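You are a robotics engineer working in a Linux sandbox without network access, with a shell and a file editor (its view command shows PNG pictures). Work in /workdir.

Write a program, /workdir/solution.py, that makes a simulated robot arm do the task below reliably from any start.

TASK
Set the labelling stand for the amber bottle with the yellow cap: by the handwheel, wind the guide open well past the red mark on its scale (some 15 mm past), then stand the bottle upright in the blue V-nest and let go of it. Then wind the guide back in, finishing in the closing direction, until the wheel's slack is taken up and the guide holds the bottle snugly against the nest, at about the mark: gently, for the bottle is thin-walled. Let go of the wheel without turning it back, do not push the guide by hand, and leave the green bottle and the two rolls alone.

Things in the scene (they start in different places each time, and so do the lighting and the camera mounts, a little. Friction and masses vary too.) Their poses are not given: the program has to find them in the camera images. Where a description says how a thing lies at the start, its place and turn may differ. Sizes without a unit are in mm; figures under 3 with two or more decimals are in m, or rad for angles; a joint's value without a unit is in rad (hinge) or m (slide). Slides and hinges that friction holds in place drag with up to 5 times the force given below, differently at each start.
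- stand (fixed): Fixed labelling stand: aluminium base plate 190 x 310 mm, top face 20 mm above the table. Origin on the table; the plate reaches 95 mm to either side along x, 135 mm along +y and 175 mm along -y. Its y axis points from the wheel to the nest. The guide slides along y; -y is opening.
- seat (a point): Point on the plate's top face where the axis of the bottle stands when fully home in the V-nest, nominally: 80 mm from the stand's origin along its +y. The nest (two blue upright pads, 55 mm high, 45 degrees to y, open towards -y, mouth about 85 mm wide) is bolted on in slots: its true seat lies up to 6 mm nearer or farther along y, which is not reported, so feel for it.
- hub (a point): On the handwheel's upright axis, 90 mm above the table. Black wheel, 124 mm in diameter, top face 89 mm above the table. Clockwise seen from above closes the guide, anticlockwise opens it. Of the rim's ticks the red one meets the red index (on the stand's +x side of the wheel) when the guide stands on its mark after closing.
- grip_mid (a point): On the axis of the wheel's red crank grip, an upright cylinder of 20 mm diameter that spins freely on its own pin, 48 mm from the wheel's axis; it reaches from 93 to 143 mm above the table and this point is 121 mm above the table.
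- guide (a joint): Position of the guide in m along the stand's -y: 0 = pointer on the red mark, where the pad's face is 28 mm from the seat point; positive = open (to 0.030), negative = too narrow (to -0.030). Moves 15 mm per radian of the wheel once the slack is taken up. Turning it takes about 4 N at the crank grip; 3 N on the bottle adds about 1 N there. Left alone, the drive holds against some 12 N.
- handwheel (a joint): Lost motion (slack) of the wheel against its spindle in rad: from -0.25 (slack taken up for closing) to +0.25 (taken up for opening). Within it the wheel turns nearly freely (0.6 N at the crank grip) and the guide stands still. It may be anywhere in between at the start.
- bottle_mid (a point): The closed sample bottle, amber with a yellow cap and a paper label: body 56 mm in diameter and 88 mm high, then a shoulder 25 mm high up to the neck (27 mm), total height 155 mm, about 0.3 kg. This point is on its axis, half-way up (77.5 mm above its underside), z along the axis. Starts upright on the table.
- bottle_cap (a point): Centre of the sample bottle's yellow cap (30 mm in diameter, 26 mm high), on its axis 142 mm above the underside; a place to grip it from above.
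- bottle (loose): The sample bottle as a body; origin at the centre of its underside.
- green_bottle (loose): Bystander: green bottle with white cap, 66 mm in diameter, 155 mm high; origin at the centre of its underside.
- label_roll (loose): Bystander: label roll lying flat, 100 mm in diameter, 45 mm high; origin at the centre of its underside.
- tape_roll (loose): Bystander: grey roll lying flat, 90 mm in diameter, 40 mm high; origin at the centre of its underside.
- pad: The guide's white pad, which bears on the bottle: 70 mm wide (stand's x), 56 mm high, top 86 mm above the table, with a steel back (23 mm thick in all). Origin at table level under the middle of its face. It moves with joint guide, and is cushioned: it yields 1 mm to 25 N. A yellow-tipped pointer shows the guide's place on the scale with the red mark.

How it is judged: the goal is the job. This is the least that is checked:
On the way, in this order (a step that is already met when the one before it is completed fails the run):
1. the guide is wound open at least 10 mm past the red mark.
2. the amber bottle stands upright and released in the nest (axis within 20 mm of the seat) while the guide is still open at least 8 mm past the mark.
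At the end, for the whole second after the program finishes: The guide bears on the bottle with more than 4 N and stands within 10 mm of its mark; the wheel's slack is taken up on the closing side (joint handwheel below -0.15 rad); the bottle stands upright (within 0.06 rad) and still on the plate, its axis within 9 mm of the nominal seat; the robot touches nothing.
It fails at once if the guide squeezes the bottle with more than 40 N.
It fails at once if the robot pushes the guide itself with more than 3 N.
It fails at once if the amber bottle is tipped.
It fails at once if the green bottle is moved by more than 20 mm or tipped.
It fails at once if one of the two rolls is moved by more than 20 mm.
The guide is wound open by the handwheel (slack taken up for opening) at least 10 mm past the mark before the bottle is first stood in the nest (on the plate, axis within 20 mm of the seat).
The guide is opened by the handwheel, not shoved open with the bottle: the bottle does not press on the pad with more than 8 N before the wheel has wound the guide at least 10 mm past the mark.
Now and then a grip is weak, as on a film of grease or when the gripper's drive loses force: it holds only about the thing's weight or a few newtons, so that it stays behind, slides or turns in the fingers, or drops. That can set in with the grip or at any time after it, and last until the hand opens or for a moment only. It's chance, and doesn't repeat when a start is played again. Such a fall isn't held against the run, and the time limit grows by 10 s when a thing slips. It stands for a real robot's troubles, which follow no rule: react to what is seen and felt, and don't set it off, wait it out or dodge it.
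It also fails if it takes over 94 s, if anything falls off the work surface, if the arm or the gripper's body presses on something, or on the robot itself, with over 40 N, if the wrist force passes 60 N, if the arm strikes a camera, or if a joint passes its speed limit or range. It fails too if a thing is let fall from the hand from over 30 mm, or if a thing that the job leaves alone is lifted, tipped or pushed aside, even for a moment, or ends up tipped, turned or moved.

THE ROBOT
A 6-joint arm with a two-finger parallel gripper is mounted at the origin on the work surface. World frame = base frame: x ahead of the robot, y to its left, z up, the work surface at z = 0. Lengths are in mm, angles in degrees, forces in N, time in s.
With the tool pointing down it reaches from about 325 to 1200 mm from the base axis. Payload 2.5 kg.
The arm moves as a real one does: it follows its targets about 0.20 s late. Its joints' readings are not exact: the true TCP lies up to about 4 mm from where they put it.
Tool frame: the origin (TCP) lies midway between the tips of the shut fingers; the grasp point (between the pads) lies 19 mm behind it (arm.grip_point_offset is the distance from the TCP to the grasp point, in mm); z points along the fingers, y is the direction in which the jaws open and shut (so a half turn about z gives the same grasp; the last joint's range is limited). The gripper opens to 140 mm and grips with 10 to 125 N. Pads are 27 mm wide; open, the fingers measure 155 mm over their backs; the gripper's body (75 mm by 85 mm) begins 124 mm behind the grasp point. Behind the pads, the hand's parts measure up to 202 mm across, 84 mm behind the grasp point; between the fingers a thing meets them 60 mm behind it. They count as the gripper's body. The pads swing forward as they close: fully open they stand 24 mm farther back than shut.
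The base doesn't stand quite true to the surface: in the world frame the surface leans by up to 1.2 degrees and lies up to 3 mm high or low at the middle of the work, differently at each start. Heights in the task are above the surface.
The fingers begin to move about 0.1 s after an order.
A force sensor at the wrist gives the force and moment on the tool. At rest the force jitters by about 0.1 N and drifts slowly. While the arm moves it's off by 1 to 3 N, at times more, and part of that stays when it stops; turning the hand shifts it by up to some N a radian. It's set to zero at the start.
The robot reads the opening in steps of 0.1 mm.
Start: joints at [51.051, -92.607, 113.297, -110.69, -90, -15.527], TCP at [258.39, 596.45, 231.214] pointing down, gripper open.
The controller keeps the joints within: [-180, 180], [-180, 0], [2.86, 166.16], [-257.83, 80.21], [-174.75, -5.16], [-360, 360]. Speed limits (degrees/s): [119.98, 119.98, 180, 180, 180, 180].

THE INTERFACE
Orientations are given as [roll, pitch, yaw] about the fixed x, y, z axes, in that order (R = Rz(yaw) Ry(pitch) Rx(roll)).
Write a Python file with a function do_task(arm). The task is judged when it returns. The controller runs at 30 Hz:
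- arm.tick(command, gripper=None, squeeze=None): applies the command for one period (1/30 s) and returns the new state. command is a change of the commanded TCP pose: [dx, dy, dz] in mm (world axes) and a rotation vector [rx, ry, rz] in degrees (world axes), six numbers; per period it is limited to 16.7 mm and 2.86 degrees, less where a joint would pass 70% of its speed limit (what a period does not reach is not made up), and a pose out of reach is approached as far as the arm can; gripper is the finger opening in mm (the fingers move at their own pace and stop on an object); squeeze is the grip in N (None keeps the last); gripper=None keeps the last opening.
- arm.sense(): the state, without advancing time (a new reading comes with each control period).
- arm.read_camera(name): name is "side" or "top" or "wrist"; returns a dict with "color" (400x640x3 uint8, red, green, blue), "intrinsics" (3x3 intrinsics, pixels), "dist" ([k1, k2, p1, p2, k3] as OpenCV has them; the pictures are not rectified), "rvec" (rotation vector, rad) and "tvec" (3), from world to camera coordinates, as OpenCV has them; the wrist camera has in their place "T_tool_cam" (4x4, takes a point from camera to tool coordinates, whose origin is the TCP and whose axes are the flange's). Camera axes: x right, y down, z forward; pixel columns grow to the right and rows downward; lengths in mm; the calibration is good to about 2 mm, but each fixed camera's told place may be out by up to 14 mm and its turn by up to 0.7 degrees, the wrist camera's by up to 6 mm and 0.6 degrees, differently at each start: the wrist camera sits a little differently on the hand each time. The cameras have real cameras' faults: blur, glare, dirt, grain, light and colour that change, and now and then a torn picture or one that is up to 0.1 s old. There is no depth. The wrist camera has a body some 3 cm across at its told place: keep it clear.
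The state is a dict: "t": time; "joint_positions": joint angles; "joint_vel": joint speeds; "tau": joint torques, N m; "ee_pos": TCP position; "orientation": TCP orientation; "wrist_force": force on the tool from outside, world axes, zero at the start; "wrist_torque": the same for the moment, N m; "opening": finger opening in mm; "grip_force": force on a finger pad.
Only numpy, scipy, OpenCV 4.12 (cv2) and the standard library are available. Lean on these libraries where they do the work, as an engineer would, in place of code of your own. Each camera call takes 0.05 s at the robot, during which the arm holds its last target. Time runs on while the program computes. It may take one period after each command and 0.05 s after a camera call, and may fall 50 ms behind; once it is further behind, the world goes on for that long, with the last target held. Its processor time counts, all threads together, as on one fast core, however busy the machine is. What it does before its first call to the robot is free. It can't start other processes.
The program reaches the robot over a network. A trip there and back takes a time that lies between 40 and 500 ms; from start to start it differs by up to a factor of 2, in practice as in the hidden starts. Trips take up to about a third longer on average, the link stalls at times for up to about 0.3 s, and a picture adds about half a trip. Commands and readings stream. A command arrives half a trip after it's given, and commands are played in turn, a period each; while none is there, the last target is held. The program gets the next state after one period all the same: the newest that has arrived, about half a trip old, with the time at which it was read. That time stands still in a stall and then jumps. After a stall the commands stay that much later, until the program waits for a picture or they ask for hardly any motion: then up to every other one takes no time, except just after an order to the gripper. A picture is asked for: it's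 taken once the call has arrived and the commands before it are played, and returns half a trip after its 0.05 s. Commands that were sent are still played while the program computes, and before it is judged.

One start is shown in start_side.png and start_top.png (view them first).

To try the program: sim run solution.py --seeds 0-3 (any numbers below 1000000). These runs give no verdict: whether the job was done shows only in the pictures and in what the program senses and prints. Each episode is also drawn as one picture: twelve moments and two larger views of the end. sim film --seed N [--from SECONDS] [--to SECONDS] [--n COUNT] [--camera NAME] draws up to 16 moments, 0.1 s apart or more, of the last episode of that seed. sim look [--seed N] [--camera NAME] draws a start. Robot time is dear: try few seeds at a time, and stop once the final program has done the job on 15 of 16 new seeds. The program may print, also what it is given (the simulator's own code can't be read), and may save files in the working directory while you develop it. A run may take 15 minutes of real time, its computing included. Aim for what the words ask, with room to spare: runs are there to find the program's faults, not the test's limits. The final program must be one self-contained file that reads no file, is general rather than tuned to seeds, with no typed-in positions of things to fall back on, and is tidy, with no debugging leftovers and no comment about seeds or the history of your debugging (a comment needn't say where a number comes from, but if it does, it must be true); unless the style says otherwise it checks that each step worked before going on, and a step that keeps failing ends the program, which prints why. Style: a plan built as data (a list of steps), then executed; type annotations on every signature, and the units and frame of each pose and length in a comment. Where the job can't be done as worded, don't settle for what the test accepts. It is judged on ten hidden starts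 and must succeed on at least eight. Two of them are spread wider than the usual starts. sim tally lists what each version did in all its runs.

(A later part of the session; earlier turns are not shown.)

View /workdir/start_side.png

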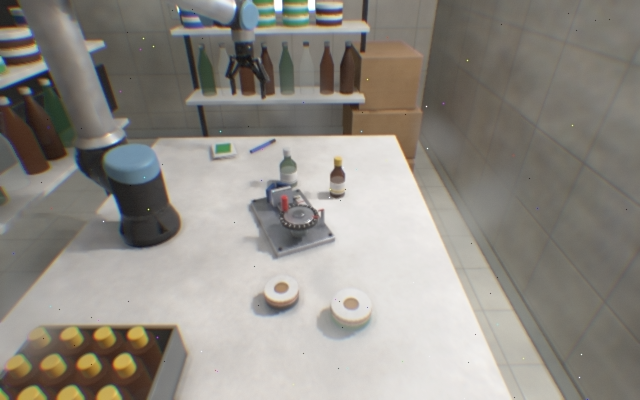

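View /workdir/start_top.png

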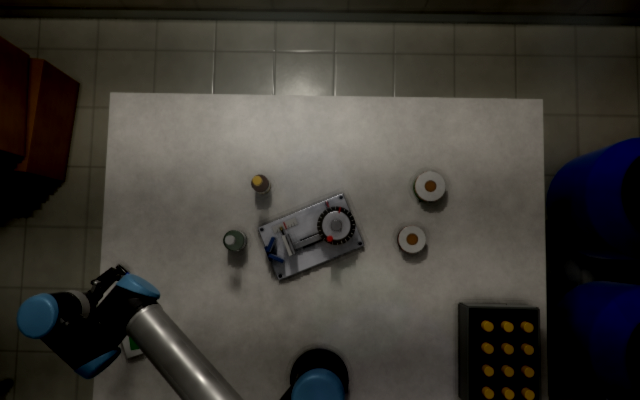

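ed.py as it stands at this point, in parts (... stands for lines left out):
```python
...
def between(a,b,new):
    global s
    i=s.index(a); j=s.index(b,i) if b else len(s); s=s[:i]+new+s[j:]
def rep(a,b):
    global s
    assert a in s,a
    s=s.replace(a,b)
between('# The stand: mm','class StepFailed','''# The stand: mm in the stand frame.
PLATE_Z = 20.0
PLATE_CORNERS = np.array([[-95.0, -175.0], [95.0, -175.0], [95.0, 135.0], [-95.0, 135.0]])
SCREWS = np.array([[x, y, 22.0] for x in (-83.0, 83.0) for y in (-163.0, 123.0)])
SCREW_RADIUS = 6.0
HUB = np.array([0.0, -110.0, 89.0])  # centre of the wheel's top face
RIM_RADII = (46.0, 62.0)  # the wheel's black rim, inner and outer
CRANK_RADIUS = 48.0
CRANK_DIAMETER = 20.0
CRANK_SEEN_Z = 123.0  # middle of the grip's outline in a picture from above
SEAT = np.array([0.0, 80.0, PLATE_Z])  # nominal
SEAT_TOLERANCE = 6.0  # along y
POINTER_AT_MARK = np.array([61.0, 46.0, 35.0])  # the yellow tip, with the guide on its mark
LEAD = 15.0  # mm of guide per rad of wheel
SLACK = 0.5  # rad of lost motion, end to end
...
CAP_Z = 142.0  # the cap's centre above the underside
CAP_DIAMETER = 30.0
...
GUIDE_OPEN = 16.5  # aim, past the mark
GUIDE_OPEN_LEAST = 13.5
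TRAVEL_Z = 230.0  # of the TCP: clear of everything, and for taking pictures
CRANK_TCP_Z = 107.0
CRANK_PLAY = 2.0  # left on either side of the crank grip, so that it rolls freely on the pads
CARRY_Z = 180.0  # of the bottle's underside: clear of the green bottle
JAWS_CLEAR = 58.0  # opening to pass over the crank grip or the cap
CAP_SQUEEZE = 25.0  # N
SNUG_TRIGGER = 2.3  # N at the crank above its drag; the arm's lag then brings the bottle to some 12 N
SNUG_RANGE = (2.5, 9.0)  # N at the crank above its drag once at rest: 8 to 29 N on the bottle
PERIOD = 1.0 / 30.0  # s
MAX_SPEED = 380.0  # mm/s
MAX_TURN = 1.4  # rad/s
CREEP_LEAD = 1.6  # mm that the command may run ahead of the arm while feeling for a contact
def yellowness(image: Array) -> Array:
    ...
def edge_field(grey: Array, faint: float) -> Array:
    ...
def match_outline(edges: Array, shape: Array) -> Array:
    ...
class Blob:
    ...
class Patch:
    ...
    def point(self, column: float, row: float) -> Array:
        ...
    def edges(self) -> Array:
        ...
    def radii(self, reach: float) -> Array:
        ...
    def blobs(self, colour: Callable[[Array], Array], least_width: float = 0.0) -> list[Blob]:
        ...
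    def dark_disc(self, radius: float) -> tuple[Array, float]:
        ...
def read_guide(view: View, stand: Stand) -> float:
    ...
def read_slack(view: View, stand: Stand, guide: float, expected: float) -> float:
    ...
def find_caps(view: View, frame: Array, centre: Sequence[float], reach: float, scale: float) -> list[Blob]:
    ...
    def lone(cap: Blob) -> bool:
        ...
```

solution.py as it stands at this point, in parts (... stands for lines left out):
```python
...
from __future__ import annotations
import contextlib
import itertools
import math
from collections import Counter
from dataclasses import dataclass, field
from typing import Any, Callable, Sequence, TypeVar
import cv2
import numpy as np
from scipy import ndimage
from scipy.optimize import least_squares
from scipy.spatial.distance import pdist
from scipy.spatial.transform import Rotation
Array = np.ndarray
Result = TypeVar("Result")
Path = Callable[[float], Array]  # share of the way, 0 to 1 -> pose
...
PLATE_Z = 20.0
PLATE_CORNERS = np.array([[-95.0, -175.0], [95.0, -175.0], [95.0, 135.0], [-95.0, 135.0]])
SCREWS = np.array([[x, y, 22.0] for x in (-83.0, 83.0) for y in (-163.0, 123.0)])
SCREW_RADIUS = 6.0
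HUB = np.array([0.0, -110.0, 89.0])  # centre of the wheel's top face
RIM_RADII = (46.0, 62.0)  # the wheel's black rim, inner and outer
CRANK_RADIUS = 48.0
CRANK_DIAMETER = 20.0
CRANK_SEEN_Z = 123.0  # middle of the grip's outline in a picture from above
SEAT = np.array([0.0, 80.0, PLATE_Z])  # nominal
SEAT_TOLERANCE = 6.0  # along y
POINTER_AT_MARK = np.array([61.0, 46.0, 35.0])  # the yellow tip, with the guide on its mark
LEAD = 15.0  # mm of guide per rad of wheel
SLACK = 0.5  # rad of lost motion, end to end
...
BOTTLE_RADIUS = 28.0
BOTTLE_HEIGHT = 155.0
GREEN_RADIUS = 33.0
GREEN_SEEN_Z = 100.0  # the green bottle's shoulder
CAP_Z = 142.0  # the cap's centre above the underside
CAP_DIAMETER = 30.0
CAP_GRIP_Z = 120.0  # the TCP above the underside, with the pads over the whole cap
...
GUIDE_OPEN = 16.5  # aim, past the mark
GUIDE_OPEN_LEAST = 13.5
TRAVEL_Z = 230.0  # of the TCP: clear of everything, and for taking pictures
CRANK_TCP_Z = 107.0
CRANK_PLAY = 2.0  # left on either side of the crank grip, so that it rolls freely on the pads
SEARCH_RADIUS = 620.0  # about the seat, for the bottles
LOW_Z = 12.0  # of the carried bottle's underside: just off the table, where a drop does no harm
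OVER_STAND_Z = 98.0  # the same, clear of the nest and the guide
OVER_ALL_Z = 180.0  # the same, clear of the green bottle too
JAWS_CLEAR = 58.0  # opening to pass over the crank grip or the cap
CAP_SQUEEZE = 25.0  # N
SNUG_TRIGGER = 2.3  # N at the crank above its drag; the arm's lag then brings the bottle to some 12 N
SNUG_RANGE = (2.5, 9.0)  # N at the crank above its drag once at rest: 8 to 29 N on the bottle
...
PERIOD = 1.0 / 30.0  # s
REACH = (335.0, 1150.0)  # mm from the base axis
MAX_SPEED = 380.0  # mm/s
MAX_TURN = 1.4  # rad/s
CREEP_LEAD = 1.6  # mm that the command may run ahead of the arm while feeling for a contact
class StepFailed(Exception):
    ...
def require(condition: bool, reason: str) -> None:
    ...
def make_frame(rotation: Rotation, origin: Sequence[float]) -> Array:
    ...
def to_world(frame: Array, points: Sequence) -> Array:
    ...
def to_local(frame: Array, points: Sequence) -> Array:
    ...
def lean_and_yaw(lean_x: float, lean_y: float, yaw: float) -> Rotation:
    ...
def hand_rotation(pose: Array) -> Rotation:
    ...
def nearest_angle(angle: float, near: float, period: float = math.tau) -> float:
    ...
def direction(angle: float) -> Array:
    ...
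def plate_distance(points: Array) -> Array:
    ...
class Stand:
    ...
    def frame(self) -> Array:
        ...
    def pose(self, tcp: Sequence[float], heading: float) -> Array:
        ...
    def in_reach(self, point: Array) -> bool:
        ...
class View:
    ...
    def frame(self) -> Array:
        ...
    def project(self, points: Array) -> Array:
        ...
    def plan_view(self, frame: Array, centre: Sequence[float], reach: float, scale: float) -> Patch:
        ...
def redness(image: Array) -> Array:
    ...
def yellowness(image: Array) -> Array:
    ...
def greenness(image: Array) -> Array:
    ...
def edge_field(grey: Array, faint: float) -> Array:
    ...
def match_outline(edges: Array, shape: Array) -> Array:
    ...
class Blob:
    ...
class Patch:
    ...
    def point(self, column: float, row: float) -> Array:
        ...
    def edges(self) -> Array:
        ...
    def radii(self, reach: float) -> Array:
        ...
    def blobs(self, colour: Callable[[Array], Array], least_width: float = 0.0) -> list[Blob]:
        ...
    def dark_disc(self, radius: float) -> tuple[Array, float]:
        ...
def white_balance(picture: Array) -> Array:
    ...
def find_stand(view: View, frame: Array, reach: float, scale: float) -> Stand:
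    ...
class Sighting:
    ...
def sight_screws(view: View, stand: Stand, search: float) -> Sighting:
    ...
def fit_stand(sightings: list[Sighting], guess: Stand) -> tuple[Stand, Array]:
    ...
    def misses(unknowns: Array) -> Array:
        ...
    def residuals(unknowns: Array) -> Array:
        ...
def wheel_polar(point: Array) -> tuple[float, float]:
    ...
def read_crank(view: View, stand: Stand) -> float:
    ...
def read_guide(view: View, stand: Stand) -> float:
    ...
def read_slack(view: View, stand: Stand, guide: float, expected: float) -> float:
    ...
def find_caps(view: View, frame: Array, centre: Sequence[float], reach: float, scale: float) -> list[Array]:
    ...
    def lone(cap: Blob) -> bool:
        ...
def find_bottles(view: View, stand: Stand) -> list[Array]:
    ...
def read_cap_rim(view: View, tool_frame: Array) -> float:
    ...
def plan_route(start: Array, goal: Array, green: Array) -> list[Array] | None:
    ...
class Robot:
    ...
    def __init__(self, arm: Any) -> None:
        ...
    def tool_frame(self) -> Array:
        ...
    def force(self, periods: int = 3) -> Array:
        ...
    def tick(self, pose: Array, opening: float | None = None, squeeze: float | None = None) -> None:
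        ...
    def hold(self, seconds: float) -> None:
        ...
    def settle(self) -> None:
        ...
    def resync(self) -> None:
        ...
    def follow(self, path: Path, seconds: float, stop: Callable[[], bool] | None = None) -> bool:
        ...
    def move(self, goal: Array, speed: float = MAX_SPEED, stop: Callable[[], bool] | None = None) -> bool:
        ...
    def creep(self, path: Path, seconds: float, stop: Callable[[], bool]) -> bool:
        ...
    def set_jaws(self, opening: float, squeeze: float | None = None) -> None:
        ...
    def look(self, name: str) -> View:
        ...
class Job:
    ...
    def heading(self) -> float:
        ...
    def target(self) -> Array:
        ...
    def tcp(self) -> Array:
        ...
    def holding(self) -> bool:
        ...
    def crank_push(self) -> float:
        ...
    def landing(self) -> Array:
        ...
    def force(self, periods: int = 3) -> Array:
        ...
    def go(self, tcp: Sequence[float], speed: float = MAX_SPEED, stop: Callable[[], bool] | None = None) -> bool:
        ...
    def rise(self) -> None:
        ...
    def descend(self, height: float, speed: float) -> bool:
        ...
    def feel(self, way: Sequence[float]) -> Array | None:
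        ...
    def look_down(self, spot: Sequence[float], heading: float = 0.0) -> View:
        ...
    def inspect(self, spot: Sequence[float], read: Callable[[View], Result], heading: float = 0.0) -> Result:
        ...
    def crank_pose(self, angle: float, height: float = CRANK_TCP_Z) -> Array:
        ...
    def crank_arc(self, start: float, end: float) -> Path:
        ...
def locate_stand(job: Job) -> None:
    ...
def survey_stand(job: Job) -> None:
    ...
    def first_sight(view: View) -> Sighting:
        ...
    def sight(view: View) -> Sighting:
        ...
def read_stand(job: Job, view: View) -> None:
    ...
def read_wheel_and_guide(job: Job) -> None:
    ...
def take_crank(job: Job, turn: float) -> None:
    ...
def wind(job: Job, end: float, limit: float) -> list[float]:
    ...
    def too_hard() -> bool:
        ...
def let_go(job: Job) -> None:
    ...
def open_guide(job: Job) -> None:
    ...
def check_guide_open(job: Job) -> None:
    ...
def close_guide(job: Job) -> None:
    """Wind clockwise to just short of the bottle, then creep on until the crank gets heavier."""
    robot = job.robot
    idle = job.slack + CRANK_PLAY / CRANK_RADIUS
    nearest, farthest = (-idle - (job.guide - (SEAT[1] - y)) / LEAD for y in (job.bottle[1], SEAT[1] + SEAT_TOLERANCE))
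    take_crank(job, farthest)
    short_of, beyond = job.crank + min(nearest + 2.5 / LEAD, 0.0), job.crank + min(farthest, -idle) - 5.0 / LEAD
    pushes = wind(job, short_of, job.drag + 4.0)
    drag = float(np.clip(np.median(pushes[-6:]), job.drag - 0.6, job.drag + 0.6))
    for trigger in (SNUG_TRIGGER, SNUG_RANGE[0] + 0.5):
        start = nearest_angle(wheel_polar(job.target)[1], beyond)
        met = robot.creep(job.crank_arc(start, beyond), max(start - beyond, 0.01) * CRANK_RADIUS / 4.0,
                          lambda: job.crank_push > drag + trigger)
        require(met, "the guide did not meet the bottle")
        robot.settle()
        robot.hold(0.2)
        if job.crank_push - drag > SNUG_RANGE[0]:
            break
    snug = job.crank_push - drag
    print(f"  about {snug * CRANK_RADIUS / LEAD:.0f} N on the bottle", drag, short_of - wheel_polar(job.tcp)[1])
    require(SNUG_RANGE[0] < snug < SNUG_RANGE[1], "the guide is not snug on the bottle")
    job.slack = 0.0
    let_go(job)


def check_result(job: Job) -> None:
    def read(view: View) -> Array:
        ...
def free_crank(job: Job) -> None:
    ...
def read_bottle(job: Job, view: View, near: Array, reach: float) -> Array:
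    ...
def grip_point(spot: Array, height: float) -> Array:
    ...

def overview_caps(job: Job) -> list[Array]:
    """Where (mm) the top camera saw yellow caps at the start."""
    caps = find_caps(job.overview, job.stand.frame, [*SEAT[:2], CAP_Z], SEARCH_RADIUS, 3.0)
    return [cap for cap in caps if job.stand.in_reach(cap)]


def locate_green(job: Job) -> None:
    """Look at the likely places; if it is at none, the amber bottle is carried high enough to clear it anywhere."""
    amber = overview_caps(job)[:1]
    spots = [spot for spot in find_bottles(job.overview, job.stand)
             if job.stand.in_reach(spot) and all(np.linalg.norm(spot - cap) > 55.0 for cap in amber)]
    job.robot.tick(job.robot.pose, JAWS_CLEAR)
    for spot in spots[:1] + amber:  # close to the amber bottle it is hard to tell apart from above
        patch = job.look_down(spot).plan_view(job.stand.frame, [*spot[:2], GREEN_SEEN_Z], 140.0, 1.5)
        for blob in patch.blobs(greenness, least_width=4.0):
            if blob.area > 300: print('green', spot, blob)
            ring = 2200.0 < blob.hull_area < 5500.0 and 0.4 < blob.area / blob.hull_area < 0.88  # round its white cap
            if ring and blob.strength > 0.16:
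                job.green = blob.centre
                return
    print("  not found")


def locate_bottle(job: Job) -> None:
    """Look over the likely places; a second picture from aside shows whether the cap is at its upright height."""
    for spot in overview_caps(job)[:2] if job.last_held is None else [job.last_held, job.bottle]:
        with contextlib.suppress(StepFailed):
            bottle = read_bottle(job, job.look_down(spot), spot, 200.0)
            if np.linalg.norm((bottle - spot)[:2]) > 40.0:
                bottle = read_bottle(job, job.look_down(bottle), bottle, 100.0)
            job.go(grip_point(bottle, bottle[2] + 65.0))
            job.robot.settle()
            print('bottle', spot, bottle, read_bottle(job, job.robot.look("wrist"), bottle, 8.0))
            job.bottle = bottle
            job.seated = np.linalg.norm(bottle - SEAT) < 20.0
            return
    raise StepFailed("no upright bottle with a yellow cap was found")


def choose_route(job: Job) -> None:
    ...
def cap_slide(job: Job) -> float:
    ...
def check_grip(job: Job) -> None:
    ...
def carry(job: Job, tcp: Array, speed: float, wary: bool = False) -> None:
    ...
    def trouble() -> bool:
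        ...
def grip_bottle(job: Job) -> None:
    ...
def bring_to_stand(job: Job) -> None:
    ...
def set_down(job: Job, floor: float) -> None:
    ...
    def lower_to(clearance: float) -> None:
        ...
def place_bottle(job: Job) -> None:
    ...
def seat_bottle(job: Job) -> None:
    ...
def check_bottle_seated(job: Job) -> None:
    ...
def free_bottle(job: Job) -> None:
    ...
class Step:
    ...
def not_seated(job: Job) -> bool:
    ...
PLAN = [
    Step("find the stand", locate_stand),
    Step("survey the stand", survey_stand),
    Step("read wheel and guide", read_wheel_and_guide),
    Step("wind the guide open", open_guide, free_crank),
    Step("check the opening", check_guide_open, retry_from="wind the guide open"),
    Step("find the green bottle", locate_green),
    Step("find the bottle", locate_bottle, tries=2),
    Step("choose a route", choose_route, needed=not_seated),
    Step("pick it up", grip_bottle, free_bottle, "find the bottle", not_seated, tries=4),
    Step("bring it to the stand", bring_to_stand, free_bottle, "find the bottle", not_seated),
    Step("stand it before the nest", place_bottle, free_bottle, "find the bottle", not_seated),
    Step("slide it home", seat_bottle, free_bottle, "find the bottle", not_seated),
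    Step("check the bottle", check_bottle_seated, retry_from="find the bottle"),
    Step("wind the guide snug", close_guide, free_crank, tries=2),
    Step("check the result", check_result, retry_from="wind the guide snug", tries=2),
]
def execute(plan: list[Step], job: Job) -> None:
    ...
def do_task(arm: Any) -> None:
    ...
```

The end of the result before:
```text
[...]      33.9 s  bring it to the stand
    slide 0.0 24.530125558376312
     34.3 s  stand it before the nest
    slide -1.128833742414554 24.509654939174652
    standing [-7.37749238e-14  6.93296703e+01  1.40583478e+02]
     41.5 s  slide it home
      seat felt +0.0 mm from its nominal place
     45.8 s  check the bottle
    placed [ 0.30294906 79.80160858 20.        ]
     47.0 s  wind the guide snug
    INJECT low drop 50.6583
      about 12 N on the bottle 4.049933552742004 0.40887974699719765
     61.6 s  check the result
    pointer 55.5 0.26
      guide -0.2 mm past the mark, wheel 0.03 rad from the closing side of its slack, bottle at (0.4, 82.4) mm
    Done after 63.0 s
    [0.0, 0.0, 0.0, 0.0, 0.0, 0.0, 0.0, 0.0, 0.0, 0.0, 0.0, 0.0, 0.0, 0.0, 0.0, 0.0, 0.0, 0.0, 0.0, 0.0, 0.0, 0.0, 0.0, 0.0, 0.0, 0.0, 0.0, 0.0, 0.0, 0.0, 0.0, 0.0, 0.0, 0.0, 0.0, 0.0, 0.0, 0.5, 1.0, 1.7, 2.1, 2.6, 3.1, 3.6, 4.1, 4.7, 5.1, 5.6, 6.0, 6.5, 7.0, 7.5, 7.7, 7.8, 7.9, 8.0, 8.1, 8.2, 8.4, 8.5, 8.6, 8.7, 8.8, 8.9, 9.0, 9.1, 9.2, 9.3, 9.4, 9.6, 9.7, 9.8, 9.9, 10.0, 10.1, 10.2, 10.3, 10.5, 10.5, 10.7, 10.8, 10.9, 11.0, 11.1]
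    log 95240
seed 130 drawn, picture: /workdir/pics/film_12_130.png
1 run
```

```bash
cd /workdir; cat > ed8.py <<'E'
exec(open('ed.py').read().split("between('# The stand")[0])
between("def locate_green","def locate_bottle",'''def locate_green(job: Job) -> None:
    """Look at the likely places; if it is at none, the amber bottle is carried high enough to clear it anywhere."""
    def green_near(spot: Array) -> Blob | None:
        patch = job.look_down(spot).plan_view(job.stand.frame, [*spot[:2], GREEN_SEEN_Z], 140.0, 1.5)
        blobs = [blob for blob in patch.blobs(greenness, least_width=4.0) if blob.strength > 0.16 and blob.area > 600.0]
        return max(blobs, key=lambda blob: blob.area, default=None)

    amber = overview_caps(job)[:1]
    others = [spot for spot in find_bottles(job.overview, job.stand)
              if job.stand.in_reach(spot) and all(np.linalg.norm(spot - cap) > 55.0 for cap in amber)]
    job.robot.tick(job.robot.pose, JAWS_CLEAR)
    for spot in others[:1] + amber:  # right beside the amber bottle, the top camera may not tell the two apart
        blob = green_near(spot)
        if blob is not None and np.linalg.norm((blob.centre - spot)[:2]) > 65.0:
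            blob = green_near(blob.centre)
        print('green', spot, blob)
        if blob is not None and 2200.0 < blob.hull_area < 5500.0 and 0.4 < blob.area / blob.hull_area < 0.88:
            job.green = blob.centre  # a green ring of the right size, round the white cap
            return
    print("  not found")


''')
open('solution.py','w').write(s)
E
python3 ed8.py; sed -i 's/j.holding and np/j.holding and s.state["grip_force"]>15 and np/; s/_d(arm);j=.*/_d(arm)/; /j.robot.creep/d' inj.txt
cat solution.py inj.txt wrap.txt > dev.py; sim run dev.py --seeds 132-133
```

```text
seed 132: ran (84.38 s, 1.85 s of it while the program computed)
  peaks (forces smoothed over 0.04 s; joint_speed as a share of its limit): {'wrist_N': 8.72, 'joint_speed': 0.62}
  printed:
      0.0 s  find the stand
      0.2 s  survey the stand
     10.7 s  read wheel and guide
    pointer 65.75 0.26
      guide -13.0 mm past the mark, wheel 0.20 rad from the closing side of its slack
     11.4 s  wind the guide open
    drag 4.013804644346237
     19.9 s  check the opening
    pointer 64.0 0.27
      guide +15.4 mm past the mark, wheel 0.50 rad from the closing side of its slack
     22.2 s  find the green bottle
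    green [-15. 221. 142.] Blob(centre=array([-20.23422897, 263.90595794, 100.        ]), area=1926.0, hull_area=2961.0, strength=0.21346503496170044)
     24.0 s  find the bottle
    bottle [146.9375  230.15625 142.     ] [135.20692435 234.5562688    0.        ] [134.55200964 234.54565754   0.        ]
     26.6 s  choose a route
    route [array([ 22.66666667, 176.        ])] 98.0
     26.6 s  pick it up
    slide 0.0 24.53829199075699
     29.7 s  bring it to the stand
    INJECT low drop 30.4083
      failed: the bottle left the fingers
     32.6 s  find the bottle
    bottle [ 66.38962067 198.59114644 132.13617124] [ 54.94218878 194.48328018   0.        ] [ 54.66628799 194.66312895   0.        ]
     35.0 s  choose a route
    route [array([ 22.66666667, 176.        ])] 98.0
     35.0 s  pick it up
    slide 3.4909555483415127 26.711073517799377
     38.1 s  bring it to the stand
    slide 4.085383472310927 26.744525134563446
      failed: the bottle slides in the fingers
    slide 4.683501371217588 26.743811666965485
     43.8 s  find the bottle
    bottle [ 43.27630935 187.78416713 131.83332408] [ 22.34602248 176.48904043   0.        ] [ 22.64098294 176.88825304   0.        ]
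     46.1 s  choose a route
    route [] 98.0
     46.1 s  pick it up
    slide 0.0 24.869717359542847
     49.3 s  bring it to the stand
    slide 0.0 24.8695170879364
     50.1 s  stand it before the nest
    INJECT slot drop 52.175
      failed: the bottle slipped out of the fingers
     54.8 s  find the bottle
    bottle [  8.24532813 106.99670748 217.96002819] [-4.78166631 69.99155333 20.        ] [-6.03216721 69.64786771 20.        ]
     58.3 s  check the bottle
    placed [-5.37063942 69.88931736 20.        ]
     59.7 s  wind the guide snug
      about 12 N on the bottle 3.991040959954262 1.1092469170113368
     81.6 s  check the result
    pointer 56.5 0.25
      guide -3.0 mm past the mark, wheel 0.03 rad from the closing side of its slack, bottle at (0.5, 84.4) mm
    Done after 82.9 s
    log 56918
seed 133: ran (71.99 s, 1.8 s of it while the program computed)
  peaks (forces smoothed over 0.04 s; joint_speed as a share of its limit): {'wrist_N': 10.26, 'joint_speed': 0.56}
  printed:
      0.0 s  find the stand
      0.3 s  survey the stand
     11.1 s  read wheel and guide
    pointer 55.0 0.24
      guide -18.6 mm past the mark, wheel 0.36 rad from the closing side of its slack
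     11.8 s  wind the guide open
    drag 4.012135416269302
     20.9 s  check the opening
    pointer 65.75 0.22
      guide +14.5 mm past the mark, wheel 0.50 rad from the closing side of its slack
     23.3 s  find the green bottle
    green [ 78. 272. 142.] Blob(centre=array([ 76.85035211, 305.25704225, 100.        ]), area=1917.0, hull_area=2935.125, strength=0.2006412297487259)
     25.4 s  find the bottle
    bottle [-115.32  447.56  142.  ] [-131.25671917  441.83933542    0.        ] [-131.473525    442.90980711    0.        ]
     28.4 s  choose a route
    route [array([  0., 176.])] 98.0
     28.4 s  pick it up
    slide 0.0 24.61677074432373
     31.6 s  bring it to the stand
    INJECT low drop 32.4833
      failed: the bottle left the fingers
     34.8 s  find the bottle
    bottle [-98.60709377 375.67129491 131.70777465] [-94.70779307 365.32806876   0.        ] [-95.72902884 366.55984111   0.        ]
     37.2 s  choose a route
    route [array([  0., 176.])] 98.0
     37.2 s  pick it up
    slide 0.0 24.54956978559494
     40.4 s  bring it to the stand
    slide -0.5713009974616126 24.560762643814087
     43.1 s  stand it before the nest
    INJECT slot drop 45.1667
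      failed: the bottle slipped out of the fingers
     47.1 s  find the bottle
    bottle [1.60665408e-01 9.86288899e+01 2.17655618e+02] [ 0.33513725 69.72388853 20.        ] [-1.51024212 71.87560293 20.        ]
     49.7 s  check the bottle
    placed [ 0.49798533 70.80713676 20.        ]
     51.2 s  wind the guide snug
      about 12 N on the bottle 4.017117619514465 0.7796053744044094
     69.2 s  check the result
    pointer 60.5 0.24
      guide +1.0 mm past the mark, wheel 0.08 rad from the closing side of its slack, bottle at (-0.3, 81.3) mm
    Done after 70.5 s
    log 59475
seed 132 drawn, picture: /workdir/pics/film_14_132.png
seed 133 drawn, picture: /workdir/pics/film_14_133.png
2 run
```

```bash
cd /workdir; cat > ed9.py <<'E'
exec(open('ed.py').read().split("between('# The stand")[0])
import re
rep("""            print('bottle', spot, bottle, read_bottle(job, job.robot.look("wrist"), bottle, 8.0))
""","""            read_bottle(job, job.robot.look("wrist"), bottle, 8.0)
""")
s=re.sub(r"\n *print\('[^\n]*","",s)
rep(", drag, short_of - wheel_polar(job.tcp)[1])",")")
rep('''    nearest, farthest = (-idle - (job.guide - (SEAT[1] - y)) / LEAD for y in (job.bottle[1], SEAT[1] + SEAT_TOLERANCE))
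''','''    seat_offsets = (max(job.bottle[1] - SEAT[1], -SEAT_TOLERANCE), SEAT_TOLERANCE)  # mm; the true one lies between
    nearest, farthest = (-idle - (job.guide + offset) / LEAD for offset in seat_offsets)  # rad of turn to the bottle
''')
open('solution.py','w').write(s)
E
python3 ed9.py; cat solution.py; python3 -m pyflakes solution.py; awk 'length>120{print FILENAME": "FNR}' solution.py
```

```text
"""Set the labelling stand: wind the guide open, seat the amber bottle, wind the guide snug.

Units are mm, rad, N and s throughout, unless a name or comment says otherwise.
Frames:
  world  the robot's base frame
  stand  origin on the table under the stand, y from the wheel to the nest, z off the table
  tool   origin at the TCP, z along the fingers, y along the jaws' travel
A "frame" is a 4x4 matrix that takes local coordinates to the world.
A "pose" of the hand is [x, y, z, lean_x, lean_y, yaw] in the world: the TCP's position, and a
downward hand whose x axis is turned to yaw, then leant by the rotation vector (lean_x, lean_y, 0).
A "heading" is the direction of the tool's x axis in the stand frame, anticlockwise from its +x.
"""
from __future__ import annotations

import contextlib
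import itertools
import math
from collections import Counter
from dataclasses import dataclass, field
from typing import Any, Callable, Sequence, TypeVar

import cv2
import numpy as np
from scipy import ndimage
from scipy.optimize import least_squares
from scipy.spatial.distance import pdist
from scipy.spatial.transform import Rotation

Array = np.ndarray
Result = TypeVar("Result")
Path = Callable[[float], Array]  # share of the way, 0 to 1 -> pose

# The stand: mm in the stand frame.
PLATE_Z = 20.0
PLATE_CORNERS = np.array([[-95.0, -175.0], [95.0, -175.0], [95.0, 135.0], [-95.0, 135.0]])
SCREWS = np.array([[x, y, 22.0] for x in (-83.0, 83.0) for y in (-163.0, 123.0)])
SCREW_RADIUS = 6.0
HUB = np.array([0.0, -110.0, 89.0])  # centre of the wheel's top face
RIM_RADII = (46.0, 62.0)  # the wheel's black rim, inner and outer
CRANK_RADIUS = 48.0
CRANK_DIAMETER = 20.0
CRANK_SEEN_Z = 123.0  # middle of the grip's outline in a picture from above
SEAT = np.array([0.0, 80.0, PLATE_Z])  # nominal
SEAT_TOLERANCE = 6.0  # along y
POINTER_AT_MARK = np.array([61.0, 46.0, 35.0])  # the yellow tip, with the guide on its mark
LEAD = 15.0  # mm of guide per rad of wheel
SLACK = 0.5  # rad of lost motion, end to end

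# The bottles: mm.
BOTTLE_RADIUS = 28.0
BOTTLE_HEIGHT = 155.0
GREEN_RADIUS = 33.0
GREEN_SEEN_Z = 100.0  # the green bottle's shoulder
CAP_Z = 142.0  # the cap's centre above the underside
CAP_DIAMETER = 30.0
CAP_GRIP_Z = 120.0  # the TCP above the underside, with the pads over the whole cap

# The job: mm, heights in the stand frame.
GUIDE_OPEN = 16.5  # aim, past the mark
GUIDE_OPEN_LEAST = 13.5
TRAVEL_Z = 230.0  # of the TCP: clear of everything, and for taking pictures
CRANK_TCP_Z = 107.0
CRANK_PLAY = 2.0  # left on either side of the crank grip, so that it rolls freely on the pads
SEARCH_RADIUS = 620.0  # about the seat, for the bottles
LOW_Z = 12.0  # of the carried bottle's underside: just off the table, where a drop does no harm
OVER_STAND_Z = 98.0  # the same, clear of the nest and the guide
OVER_ALL_Z = 180.0  # the same, clear of the green bottle too
JAWS_CLEAR = 58.0  # opening to pass over the crank grip or the cap
CAP_SQUEEZE = 25.0  # N
SNUG_TRIGGER = 2.3  # N at the crank above its drag; the arm's lag then brings the bottle to some 12 N
SNUG_RANGE = (2.5, 9.0)  # N at the crank above its drag once at rest: 8 to 29 N on the bottle

# The arm.
PERIOD = 1.0 / 30.0  # s
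REACH = (335.0, 1150.0)  # mm from the base axis
MAX_SPEED = 380.0  # mm/s
MAX_TURN = 1.4  # rad/s
CREEP_LEAD = 1.6  # mm that the command may run ahead of the arm while feeling for a contact


class StepFailed(Exception):
    """A step did not have the effect it should have."""


def require(condition: bool, reason: str) -> None:
    if not condition:
        raise StepFailed(reason)


# ---------------------------------------------------------------- geometry

def make_frame(rotation: Rotation, origin: Sequence[float]) -> Array:
    """4x4 frame from a rotation and an origin (mm)."""
    frame = np.eye(4)
    frame[:3, :3] = rotation.as_matrix()
    frame[:3, 3] = origin
    return frame


def to_world(frame: Array, points: Sequence) -> Array:
    """Points (mm) from the frame to the world."""
    return np.asarray(points, float) @ frame[:3, :3].T + frame[:3, 3]


def to_local(frame: Array, points: Sequence) -> Array:
    """Points (mm) from the world to the frame."""
    return (np.asarray(points, float) - frame[:3, 3]) @ frame[:3, :3]


def lean_and_yaw(lean_x: float, lean_y: float, yaw: float) -> Rotation:
    return Rotation.from_rotvec([lean_x, lean_y, 0.0]) * Rotation.from_rotvec([0.0, 0.0, yaw])


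def hand_rotation(pose: Array) -> Rotation:
    """Tool-to-world rotation of a pose."""
    return lean_and_yaw(*pose[3:]) * Rotation.from_rotvec([math.pi, 0.0, 0.0])


def nearest_angle(angle: float, near: float, period: float = math.tau) -> float:
    """The angle (rad), shifted by whole periods to lie closest to `near`."""
    return near + math.remainder(angle - near, period)


def direction(angle: float) -> Array:
    """Level unit vector at an angle (rad) from +x."""
    return np.array([math.cos(angle), math.sin(angle), 0.0])


def plate_distance(points: Array) -> Array:
    """Level distance (mm) from the plate of points in the stand frame; 0 over it."""
    level = np.asarray(points)[..., :2]
    return np.linalg.norm(level - np.clip(level, PLATE_CORNERS[0], PLATE_CORNERS[2]), axis=-1)


@dataclass(frozen=True)
class Stand:
    """Where the stand is: [x, y, z, lean_x, lean_y, yaw] in the world (mm, rad)."""
    place: Array

    @property
    def frame(self) -> Array:
        return make_frame(lean_and_yaw(*self.place[3:]), self.place[:3])

    def pose(self, tcp: Sequence[float], heading: float) -> Array:
        """World pose of a hand square to the table, its TCP given in the stand frame (mm)."""
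        return np.r_[to_world(self.frame, tcp), self.place[3:5], self.place[5] + heading]

    def in_reach(self, point: Array) -> bool:
        """Whether a downward hand can get to a point (mm, stand frame)."""
        return REACH[0] < np.linalg.norm(to_world(self.frame, point)[:2]) < REACH[1]


# ---------------------------------------------------------------- vision

@dataclass
class View:
    """A white-balanced picture and the camera that took it."""
    image: Array  # float RGB, the table about 1
    intrinsics: Array  # pixels
    dist: Array
    told_frame: Array  # the camera's frame as reported
    mount_error: Array  # [shift (mm), rotation vector (rad)] in the camera's own axes

    @property
    def frame(self) -> Array:
        return self.told_frame @ make_frame(Rotation.from_rotvec(self.mount_error[3:]), self.mount_error[:3])

    def project(self, points: Array) -> Array:
        """Pixels of world points (mm)."""
        local = to_local(self.frame, points).reshape(-1, 3)
        return cv2.projectPoints(local, np.zeros(3), np.zeros(3), self.intrinsics, self.dist)[0].reshape(-1, 2)

    def plan_view(self, frame: Array, centre: Sequence[float], reach: float, scale: float) -> Patch:
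        """The picture as it falls on the frame's level plane through `centre` (mm, in that frame),
        out to `reach` mm on each side, at `scale` mm a pixel."""
        half = round(reach / scale)
        corner = np.asarray(centre, float) - [half * scale, half * scale, 0.0]
        to_camera = np.linalg.inv(self.frame) @ frame
        pixel_to_ray = np.c_[to_camera[:3, :2] * scale, to_world(to_camera, corner)]
        maps = cv2.initUndistortRectifyMap(self.intrinsics, self.dist, np.linalg.inv(pixel_to_ray), np.eye(3),
                                           (2 * half + 1, 2 * half + 1), cv2.CV_32FC1)
        image = cv2.remap(self.image, *maps, cv2.INTER_LINEAR, borderValue=(1.0, 1.0, 1.0))
        return Patch(image, corner, scale)


def redness(image: Array) -> Array:
    red, green, blue = cv2.split(image)
    return (red - np.maximum(green, blue)) / (red + 0.6)


def yellowness(image: Array) -> Array:
    red, green, blue = cv2.split(image)
    return (np.minimum(red, green) - blue - 0.5 * np.abs(red - green)) / (red + 0.3)


def greenness(image: Array) -> Array:
    red, green, blue = cv2.split(image)
    return np.minimum(4.0 * np.minimum(green - red, 2.0 * (green - blue)) / (green + 0.3), 0.2)


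def edge_field(grey: Array, faint: float) -> Array:
    """Edge direction at each pixel as a doubled angle, so that it does not matter which side is darker.
    Its length is about 1 where the gradient (per pixel) is well above `faint`."""
    smooth = cv2.GaussianBlur(grey.astype(np.float32), (0, 0), 1.0)
    gx, gy = (cv2.Sobel(smooth, cv2.CV_32F, *order, scale=0.125) for order in ((1, 0), (0, 1)))
    return np.dstack([gx * gx - gy * gy, 2.0 * gx * gy]) / (gx * gx + gy * gy + faint ** 2)[..., None]


def match_outline(edges: Array, shape: Array) -> Array:
    """How well (up to 1) the outline of a binary shape, centred on each pixel, lies along the edges."""
    template = edge_field(shape, 0.2)
    half = len(shape) // 2
    padded = cv2.copyMakeBorder(edges, half, half, half, half, cv2.BORDER_CONSTANT)
    return cv2.matchTemplate(padded, template / np.linalg.norm(template, axis=2).sum(), cv2.TM_CCORR)


@dataclass(frozen=True)
class Blob:
    centre: Array  # mm, in the frame of its patch
    area: float  # mm^2
    hull_area: float  # mm^2, with its holes and bays
    strength: float


@dataclass(frozen=True)
class Patch:
    """A picture laid on a level plane: columns run along x, rows along y."""
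    image: Array
    corner: Array  # mm, position of pixel (0, 0)
    scale: float  # mm a pixel

    def point(self, column: float, row: float) -> Array:
        """Position (mm) of a pixel."""
        return self.corner + [column * self.scale, row * self.scale, 0.0]

    def edges(self) -> Array:
        return edge_field(np.log(self.image.mean(axis=2) + 0.1), 0.05)

    def radii(self, reach: float) -> Array:
        """Square of pixels out to `reach` mm, each holding its distance (mm) from the middle one."""
        half = round(reach / self.scale)
        return np.hypot(*np.mgrid[-half:half + 1, -half:half + 1]) * self.scale

    def blobs(self, colour: Callable[[Array], Array], least_width: float = 0.0) -> list[Blob]:
        """Regions of a colour, without their parts narrower than `least_width` (mm), strongest first."""
        strength = cv2.GaussianBlur(colour(self.image), (0, 0), 0.7)
        strength = cv2.morphologyEx(strength, cv2.MORPH_OPEN,
                                    (self.radii(least_width / 2.0) <= least_width / 2.0).astype(np.uint8))
        strength -= np.median(strength)
        labels, _ = ndimage.label(strength > 0.08)
        found = []
        for label, box in enumerate(ndimage.find_objects(labels), start=1):
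            part = np.where(labels[box] == label, strength[box], 0.0)
            rows, columns = np.nonzero(part > 0.5 * part.max())
            hull = cv2.convexHull(np.c_[columns, rows].astype(np.int32))
            found.append(Blob(self.point(box[1].start + columns.mean(), box[0].start + rows.mean()),
                              len(rows) * self.scale ** 2, cv2.contourArea(hull) * self.scale ** 2, float(part.max())))
        return sorted(found, key=lambda blob: -blob.strength)

    def dark_disc(self, radius: float) -> tuple[Array, float]:
        """Centre (mm) and correlation of the best dark disc of a radius (mm)."""
        template = cv2.GaussianBlur((self.radii(1.5 * radius) > radius).astype(np.float32), (0, 0), 1.0)
        score = cv2.matchTemplate(self.image.mean(axis=2), template, cv2.TM_CCOEFF_NORMED)
        _, best, _, (column, row) = cv2.minMaxLoc(score)
        half = len(template) // 2
        return self.point(column + half, row + half), best


def white_balance(picture: Array) -> Array:
    """Float picture, cleaned of specks and scaled so that the grey table is about 1 in each channel."""
    image = cv2.medianBlur(np.ascontiguousarray(picture), 3).astype(np.float32)
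    sample = image[::6, ::6].reshape(-1, 3)
    brightness = sample.sum(axis=1)
    low, high = np.percentile(brightness, [65, 90])
    table = np.median(sample[(brightness >= low) & (brightness <= high)], axis=0)
    return image / np.maximum(table, 1.0)


def find_stand(view: View, frame: Array, reach: float, scale: float) -> Stand:
    """Rough place of the stand from the outlines of its wheel and plate, with the hub within
    `reach` mm of the frame's origin; `scale` is the mm a pixel to work at."""
    at_wheel = view.plan_view(frame, [0.0, 0.0, HUB[2]], reach, scale)
    at_plate = view.plan_view(frame, [0.0, 0.0, PLATE_Z], reach, scale)
    radius = at_wheel.radii(RIM_RADII[1] + 4.0 * scale)
    wheel_score = match_outline(at_wheel.edges(), (radius > RIM_RADII[0]) & (radius < RIM_RADII[1]))
    plate_edges = at_plate.edges()
    corners = (PLATE_CORNERS - HUB[:2]) / scale  # pixels from the hub
    half = int(np.linalg.norm(corners, axis=1).max()) + 4
    candidates = []
    for turn in np.radians(np.arange(-180.0, 180.0, 4.0)):
        shape = np.zeros((2 * half + 1, 2 * half + 1), np.uint8)
        turned = corners @ lean_and_yaw(0.0, 0.0, turn).as_matrix()[:2, :2].T + half
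        cv2.fillConvexPoly(shape, np.rint(turned).astype(np.int32), 1)
        _, score, _, pixel = cv2.minMaxLoc(wheel_score + match_outline(plate_edges, shape))
        candidates.append((score / 2.0, turn, pixel))
    score, turn, pixel = max(candidates)
    require(score > 0.25, "the stand is not in the picture")
    yaw = math.remainder(math.atan2(frame[1, 0], frame[0, 0]) + turn, math.tau)
    origin = to_world(frame, at_wheel.point(*pixel)) - lean_and_yaw(0.0, 0.0, yaw).apply(HUB)
    return Stand(np.r_[origin, 0.0, 0.0, yaw])


@dataclass(frozen=True)
class Sighting:
    """Known points of the stand (mm, stand frame) and the pixels at which a view shows them."""
    view: View
    points: Array
    pixels: Array


def sight_screws(view: View, stand: Stand, search: float) -> Sighting:
    """The plate's corner screws, each sought within `search` mm of where the stand puts it."""
    points, seen = [], []
    for screw in SCREWS:
        patch = view.plan_view(stand.frame, screw, search + 1.5 * SCREW_RADIUS, 0.25)
        centre, score = patch.dark_disc(SCREW_RADIUS)
        if score > 0.6:
            points.append(screw)
            seen.append(centre)
    for count in (4, 3):
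        for chosen in map(list, itertools.combinations(range(len(points)), count)):
            known, found = np.array(points)[chosen], np.array(seen)[chosen]
            stretch = pdist(found) / pdist(known)
            if np.ptp(stretch) < 0.012 and abs(stretch.mean() - 1.0) < 0.05:
                return Sighting(view, known, view.project(to_world(stand.frame, found)))
    raise StepFailed("fewer than three of the plate's screws are visible")


def fit_stand(sightings: list[Sighting], guess: Stand) -> tuple[Stand, Array]:
    """The stand's place and the wrist camera's mount error that best explain the sightings."""
    pixel_sigma = 0.3
    mount_sigma = np.r_[[3.0] * 3, [0.005] * 3]  # mm, rad
    table_sigma = np.array([3.5, 0.012, 0.012])  # its height (mm) and lean (rad)
< truncated lines 334-702 >
    print(f"  guide {job.guide:+.1f} mm past the mark, wheel {job.slack:.2f} rad from the closing side of its slack")


def take_crank(job: Job, turn: float) -> None:
    """Close the fingers about the crank grip, with the wrist set to have room for a turn (rad)."""
    robot = job.robot
    job.crank = nearest_angle(job.crank, math.pi - job.stand.place[5] - turn / 2.0)
    robot.tick(robot.pose, JAWS_CLEAR, 80.0)
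    robot.move(job.crank_pose(job.crank, TRAVEL_Z - 30.0))
    robot.move(job.crank_pose(job.crank, 158.0))
    robot.settle()
    require(job.descend(CRANK_TCP_Z, 90.0), "the fingers met something on the way down to the crank")
    robot.set_jaws(CRANK_DIAMETER + 2.0 * CRANK_PLAY)


def wind(job: Job, end: float, limit: float) -> list[float]:
    """Lead the crank to an angle (rad), unless that takes more than `limit` N. The pushes (N) on the way."""
    pushes = []

    def too_hard() -> bool:
        pushes.append(job.crank_push)
        return np.median(pushes[-3:]) > limit
    if job.robot.follow(job.crank_arc(job.crank, end), 0.5 + 1.25 * abs(end - job.crank), too_hard):
        job.robot.move(job.crank_pose(nearest_angle(wheel_polar(job.tcp)[1], end)))
        raise StepFailed("the wheel turns too hard")
    job.crank = end
    job.robot.settle()
    return pushes


def let_go(job: Job) -> None:
    job.robot.settle()
    job.robot.set_jaws(JAWS_CLEAR)
    job.rise()


def open_guide(job: Job) -> None:
    """Wind anticlockwise through the slack and on until the guide should stand well past the mark."""
    turn = max(GUIDE_OPEN - job.guide, 2.0) / LEAD + SLACK - job.slack + CRANK_PLAY / CRANK_RADIUS
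    take_crank(job, turn)
    job.drag = float(np.median(wind(job, job.crank + turn, 32.0)[-12:]))
    require(job.drag > 1.0, "the crank was not felt between the fingers")
    job.slack = SLACK
    let_go(job)


def check_guide_open(job: Job) -> None:
    read_wheel_and_guide(job)
    require(job.guide > GUIDE_OPEN_LEAST, "the guide is not open far enough")


def close_guide(job: Job) -> None:
    """Wind clockwise to just short of the bottle, then creep on until the crank gets heavier."""
    robot = job.robot
    idle = job.slack + CRANK_PLAY / CRANK_RADIUS
    seat_offsets = (max(job.bottle[1] - SEAT[1], -SEAT_TOLERANCE), SEAT_TOLERANCE)  # mm; the true one lies between
    nearest, farthest = (-idle - (job.guide + offset) / LEAD for offset in seat_offsets)  # rad of turn to the bottle
    take_crank(job, farthest)
    short_of, beyond = job.crank + min(nearest + 2.5 / LEAD, 0.0), job.crank + min(farthest, -idle) - 5.0 / LEAD
    pushes = wind(job, short_of, job.drag + 4.0)
    drag = float(np.clip(np.median(pushes[-6:]), job.drag - 0.6, job.drag + 0.6))
    for trigger in (SNUG_TRIGGER, SNUG_RANGE[0] + 0.5):
        start = nearest_angle(wheel_polar(job.target)[1], beyond)
        met = robot.creep(job.crank_arc(start, beyond), max(start - beyond, 0.01) * CRANK_RADIUS / 4.0,
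                          lambda: job.crank_push > drag + trigger)
        require(met, "the guide did not meet the bottle")
        robot.settle()
        robot.hold(0.2)
        if job.crank_push - drag > SNUG_RANGE[0]:
            break
    snug = job.crank_push - drag
    print(f"  about {snug * CRANK_RADIUS / LEAD:.0f} N on the bottle")
    require(SNUG_RANGE[0] < snug < SNUG_RANGE[1], "the guide is not snug on the bottle")
    job.slack = 0.0
    let_go(job)


def check_result(job: Job) -> None:
    def read(view: View) -> Array:
        read_stand(job, view)
        return read_bottle(job, view, SEAT, 30.0)
    bottle = job.inspect([5.0, 10.0], read)
    print(f"  guide {job.guide:+.1f} mm past the mark, wheel {job.slack:.2f} rad from the closing side of its slack,"
          f" bottle at ({bottle[0]:.1f}, {bottle[1]:.1f}) mm")
    require(abs(job.guide) < 9.0, "the guide is not at its mark")
    require(job.slack < 0.2, "the wheel's slack is not taken up for closing")
    require(abs(bottle[0]) < 5.0 and abs(bottle[1] + job.guide - SEAT[1]) < 5.0, "the bottle is not against the guide")


def free_crank(job: Job) -> None:
    """After a failure at the wheel: let go, and see how things stand."""
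    let_go(job)
    read_wheel_and_guide(job)


# ---- the bottle

def read_bottle(job: Job, view: View, near: Array, reach: float) -> Array:
    """Centre of the underside (mm) of the bottle, taken to be upright within `reach` mm of a spot."""
    for _ in range(2):  # the second pass knows whether it stands on the plate
        floor = PLATE_Z if plate_distance(near) == 0.0 else 0.0
        caps = find_caps(view, job.stand.frame, [near[0], near[1], floor + CAP_Z], reach, 1.0)
        require(bool(caps), "the bottle's yellow cap is not in the picture")
        near = caps[0]
    return near - [0.0, 0.0, CAP_Z]


def grip_point(spot: Array, height: float) -> Array:
    """TCP (mm) that holds the bottle by its cap over a spot (x, y), with its underside at a height."""
    return np.array([spot[0], spot[1], height + CAP_GRIP_Z])


def overview_caps(job: Job) -> list[Array]:
    """Where (mm) the top camera saw yellow caps at the start."""
    caps = find_caps(job.overview, job.stand.frame, [*SEAT[:2], CAP_Z], SEARCH_RADIUS, 3.0)
    return [cap for cap in caps if job.stand.in_reach(cap)]


def locate_green(job: Job) -> None:
    """Look at the likely places; if it is at none, the amber bottle is carried high enough to clear it anywhere."""
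    def green_near(spot: Array) -> Blob | None:
        patch = job.look_down(spot).plan_view(job.stand.frame, [*spot[:2], GREEN_SEEN_Z], 140.0, 1.5)
        blobs = [blob for blob in patch.blobs(greenness, least_width=4.0) if blob.strength > 0.16 and blob.area > 600.0]
        return max(blobs, key=lambda blob: blob.area, default=None)

    amber = overview_caps(job)[:1]
    others = [spot for spot in find_bottles(job.overview, job.stand)
              if job.stand.in_reach(spot) and all(np.linalg.norm(spot - cap) > 55.0 for cap in amber)]
    job.robot.tick(job.robot.pose, JAWS_CLEAR)
    for spot in others[:1] + amber:  # right beside the amber bottle, the top camera may not tell the two apart
        blob = green_near(spot)
        if blob is not None and np.linalg.norm((blob.centre - spot)[:2]) > 65.0:
            blob = green_near(blob.centre)
        if blob is not None and 2200.0 < blob.hull_area < 5500.0 and 0.4 < blob.area / blob.hull_area < 0.88:
            job.green = blob.centre  # a green ring of the right size, round the white cap
            return
    print("  not found")


def locate_bottle(job: Job) -> None:
    """Look over the likely places; a second picture from aside shows whether the cap is at its upright height."""
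    for spot in overview_caps(job)[:2] if job.last_held is None else [job.last_held, job.bottle]:
        with contextlib.suppress(StepFailed):
            bottle = read_bottle(job, job.look_down(spot), spot, 200.0)
            if np.linalg.norm((bottle - spot)[:2]) > 40.0:
                bottle = read_bottle(job, job.look_down(bottle), bottle, 100.0)
            job.go(grip_point(bottle, bottle[2] + 65.0))
            job.robot.settle()
            read_bottle(job, job.robot.look("wrist"), bottle, 8.0)
            job.bottle = bottle
            job.seated = np.linalg.norm(bottle - SEAT) < 20.0
            return
    raise StepFailed("no upright bottle with a yellow cap was found")


def choose_route(job: Job) -> None:
    route = None if job.green is None else plan_route(job.bottle, job.landing, job.green)
    on_plate = job.bottle[2] > 0.0
    job.route = [] if route is None or on_plate else route
    job.crossing_z = OVER_ALL_Z if route is None else OVER_STAND_Z


def cap_slide(job: Job) -> float:
    """How far (mm) the cap has slid down the fingers; the camera looks from aside, so it appears to shift."""
    require(job.holding, "the bottle slipped out of the fingers")
    rim = read_cap_rim(job.robot.look("wrist"), job.robot.tool_frame)
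    depth = CAP_GRIP_Z - BOTTLE_HEIGHT - job.camera_offset[2]
    return (rim - job.cap_rim) * depth / (job.camera_offset[0] - rim)


def check_grip(job: Job) -> None:
    job.robot.settle()
    require(abs(cap_slide(job)) < 4.0, "the bottle slides in the fingers")
    require(job.robot.state["grip_force"] > 0.7 * CAP_SQUEEZE, "the grip is weak")


def carry(job: Job, tcp: Array, speed: float, wary: bool = False) -> None:
    """Move the bottle to a TCP (mm) at a top speed (mm/s). Stop at once if it leaves the fingers or meets
    something, and if `wary` also at any change in the grip or in the weight that is felt."""
    rest, grip = job.force(), job.robot.state["grip_force"]

    def trouble() -> bool:
        if job.holding:
            job.last_held = job.tcp
        change = job.force(4) - rest
        unsure = abs(job.robot.state["grip_force"] - grip) > 2.0 or change[2] > 2.5
        return not job.holding or np.linalg.norm(change[:2]) > 7.0 or (wary and unsure)
    if job.go(tcp, speed, trouble):
        job.go(job.tcp)
        raise StepFailed("the bottle slips or has met something" if job.holding else "the bottle left the fingers")


def grip_bottle(job: Job) -> None:
    """Grip the cap, raise the bottle a little and see that it comes along."""
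    require(job.descend(job.bottle[2] + CAP_GRIP_Z, 110.0), "the fingers met something on the way down to the cap")
    job.robot.settle()
    job.robot.set_jaws(0.0, CAP_SQUEEZE)
    job.last_held = job.tcp
    require(job.holding, "the cap is not between the fingers")
    job.cap_rim = read_cap_rim(job.robot.look("wrist"), job.robot.tool_frame)
    carry(job, grip_point(job.bottle, job.bottle[2] + LOW_Z), 50.0)
    check_grip(job)


def bring_to_stand(job: Job) -> None:
    """Carry the bottle low over the table; wherever that ends, it can be put down there."""
    try:
        for waypoint in job.route:
            carry(job, grip_point(waypoint, LOW_Z), 190.0, wary=True)
    finally:
        job.bottle = np.r_[job.target[:2], job.bottle[2]]
    check_grip(job)


def set_down(job: Job, floor: float) -> None:
    """Lower the bottle until it stands on a floor of the given height (mm), allowing for how far it has slid."""
    def lower_to(clearance: float) -> None:
        if job.target[2] > floor + CAP_GRIP_Z + clearance:
            require(job.descend(floor + CAP_GRIP_Z + clearance, 100.0), "the bottle dropped or met something")

    lower_to(BOTTLE_HEIGHT - CAP_GRIP_Z)  # the farthest it can have slid and still be held
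    job.robot.settle()
    lower_to(5.0 + 1.1 * max(cap_slide(job), 0.0))
    require(job.feel([0.0, 0.0, floor + CAP_GRIP_Z - 5.0 - job.target[2]]) is not None,
            "the bottle was not felt to touch down")


def place_bottle(job: Job) -> None:
    carry(job, grip_point(job.bottle, job.crossing_z), 220.0)
    carry(job, grip_point(job.landing, job.crossing_z), 220.0)
    job.robot.hold(0.2)
    set_down(job, PLATE_Z)
    job.bottle = job.landing


def seat_bottle(job: Job) -> None:
    """Slide it, just off the plate, into the V until the nest is felt; stand it there and let go."""
    standing = job.target
    job.go(standing + [0.0, 0.0, 1.5])
    home = job.feel([0.0, SEAT[1] + SEAT_TOLERANCE + 4.0 - standing[1], 0.0])
    require(home is not None and job.holding, "the nest was not felt")
    print(f"  seat felt {home[1] - SEAT[1]:+.1f} mm from its nominal place")
    job.go([home[0], home[1] - 0.7, standing[2] + 0.3])
    let_go(job)


def check_bottle_seated(job: Job) -> None:
    job.bottle = job.inspect([0.0, 75.0], lambda view: read_bottle(job, view, SEAT, 40.0))
    job.seated = np.linalg.norm(job.bottle - SEAT) < 20.0
    require(job.seated, "the bottle does not stand in the nest")


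def free_bottle(job: Job) -> None:
    """After a failure with the bottle: if it still hangs in the hand, stand it on its last safe spot. Let go."""
    job.robot.settle()
    with contextlib.suppress(StepFailed):
        if job.holding and job.target[2] > job.bottle[2] + CAP_GRIP_Z + 3.0:
            if np.linalg.norm((job.target - job.bottle)[:2]) > 20.0:
                job.go(grip_point(job.target, job.crossing_z), 150.0)
                job.go(grip_point(job.bottle, job.crossing_z), 150.0)
            set_down(job, job.bottle[2])
    let_go(job)


# ---------------------------------------------------------------- the plan

@dataclass(frozen=True)
class Step:
    name: str
    act: Callable[[Job], None]  # raises StepFailed if it did not work
    recover: Callable[[Job], None] | None = None  # run after a failure
    retry_from: str | None = None  # the step to go back to after a failure; this one if None
    needed: Callable[[Job], bool] | None = None  # always if None
    tries: int = 3


def not_seated(job: Job) -> bool:
    return not job.seated


PLAN = [
    Step("find the stand", locate_stand),
    Step("survey the stand", survey_stand),
    Step("read wheel and guide", read_wheel_and_guide),
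    Step("wind the guide open", open_guide, free_crank),
    Step("check the opening", check_guide_open, retry_from="wind the guide open"),
    Step("find the green bottle", locate_green),
    Step("find the bottle", locate_bottle, tries=2),
    Step("choose a route", choose_route, needed=not_seated),
    Step("pick it up", grip_bottle, free_bottle, "find the bottle", not_seated, tries=4),
    Step("bring it to the stand", bring_to_stand, free_bottle, "find the bottle", not_seated),
    Step("stand it before the nest", place_bottle, free_bottle, "find the bottle", not_seated),
    Step("slide it home", seat_bottle, free_bottle, "find the bottle", not_seated),
    Step("check the bottle", check_bottle_seated, retry_from="find the bottle"),
    Step("wind the guide snug", close_guide, free_crank, tries=2),
    Step("check the result", check_result, retry_from="wind the guide snug", tries=2),
]


def execute(plan: list[Step], job: Job) -> None:
    """Run the steps in order, going back after a failure; give up on a step that keeps failing."""
    names = [step.name for step in plan]
    failures: Counter[str] = Counter()
    index = 0
    while index < len(plan):
        step = plan[index]
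        try:
            if step.needed is None or step.needed(job):
                print(f"{job.robot.state['t']:5.1f} s  {step.name}")
                step.act(job)
            index += 1
        except StepFailed as failure:
            print(f"  failed: {failure}")
            failures[step.name] += 1
            if step.recover is not None:
                step.recover(job)
            require(failures[step.name] < step.tries, f"'{step.name}' keeps failing: {failure}")
            index = names.index(step.retry_from or step.name)


def do_task(arm: Any) -> None:
    job = Job(Robot(arm), np.asarray(arm.read_camera("wrist")["T_tool_cam"])[:3, 3])
    try:
        execute(PLAN, job)
    except StepFailed as failure:
        print(f"Stopped: {failure}")
    else:
        print(f"Done after {job.robot.state['t']:.1f} s")
solution.py: 435
```

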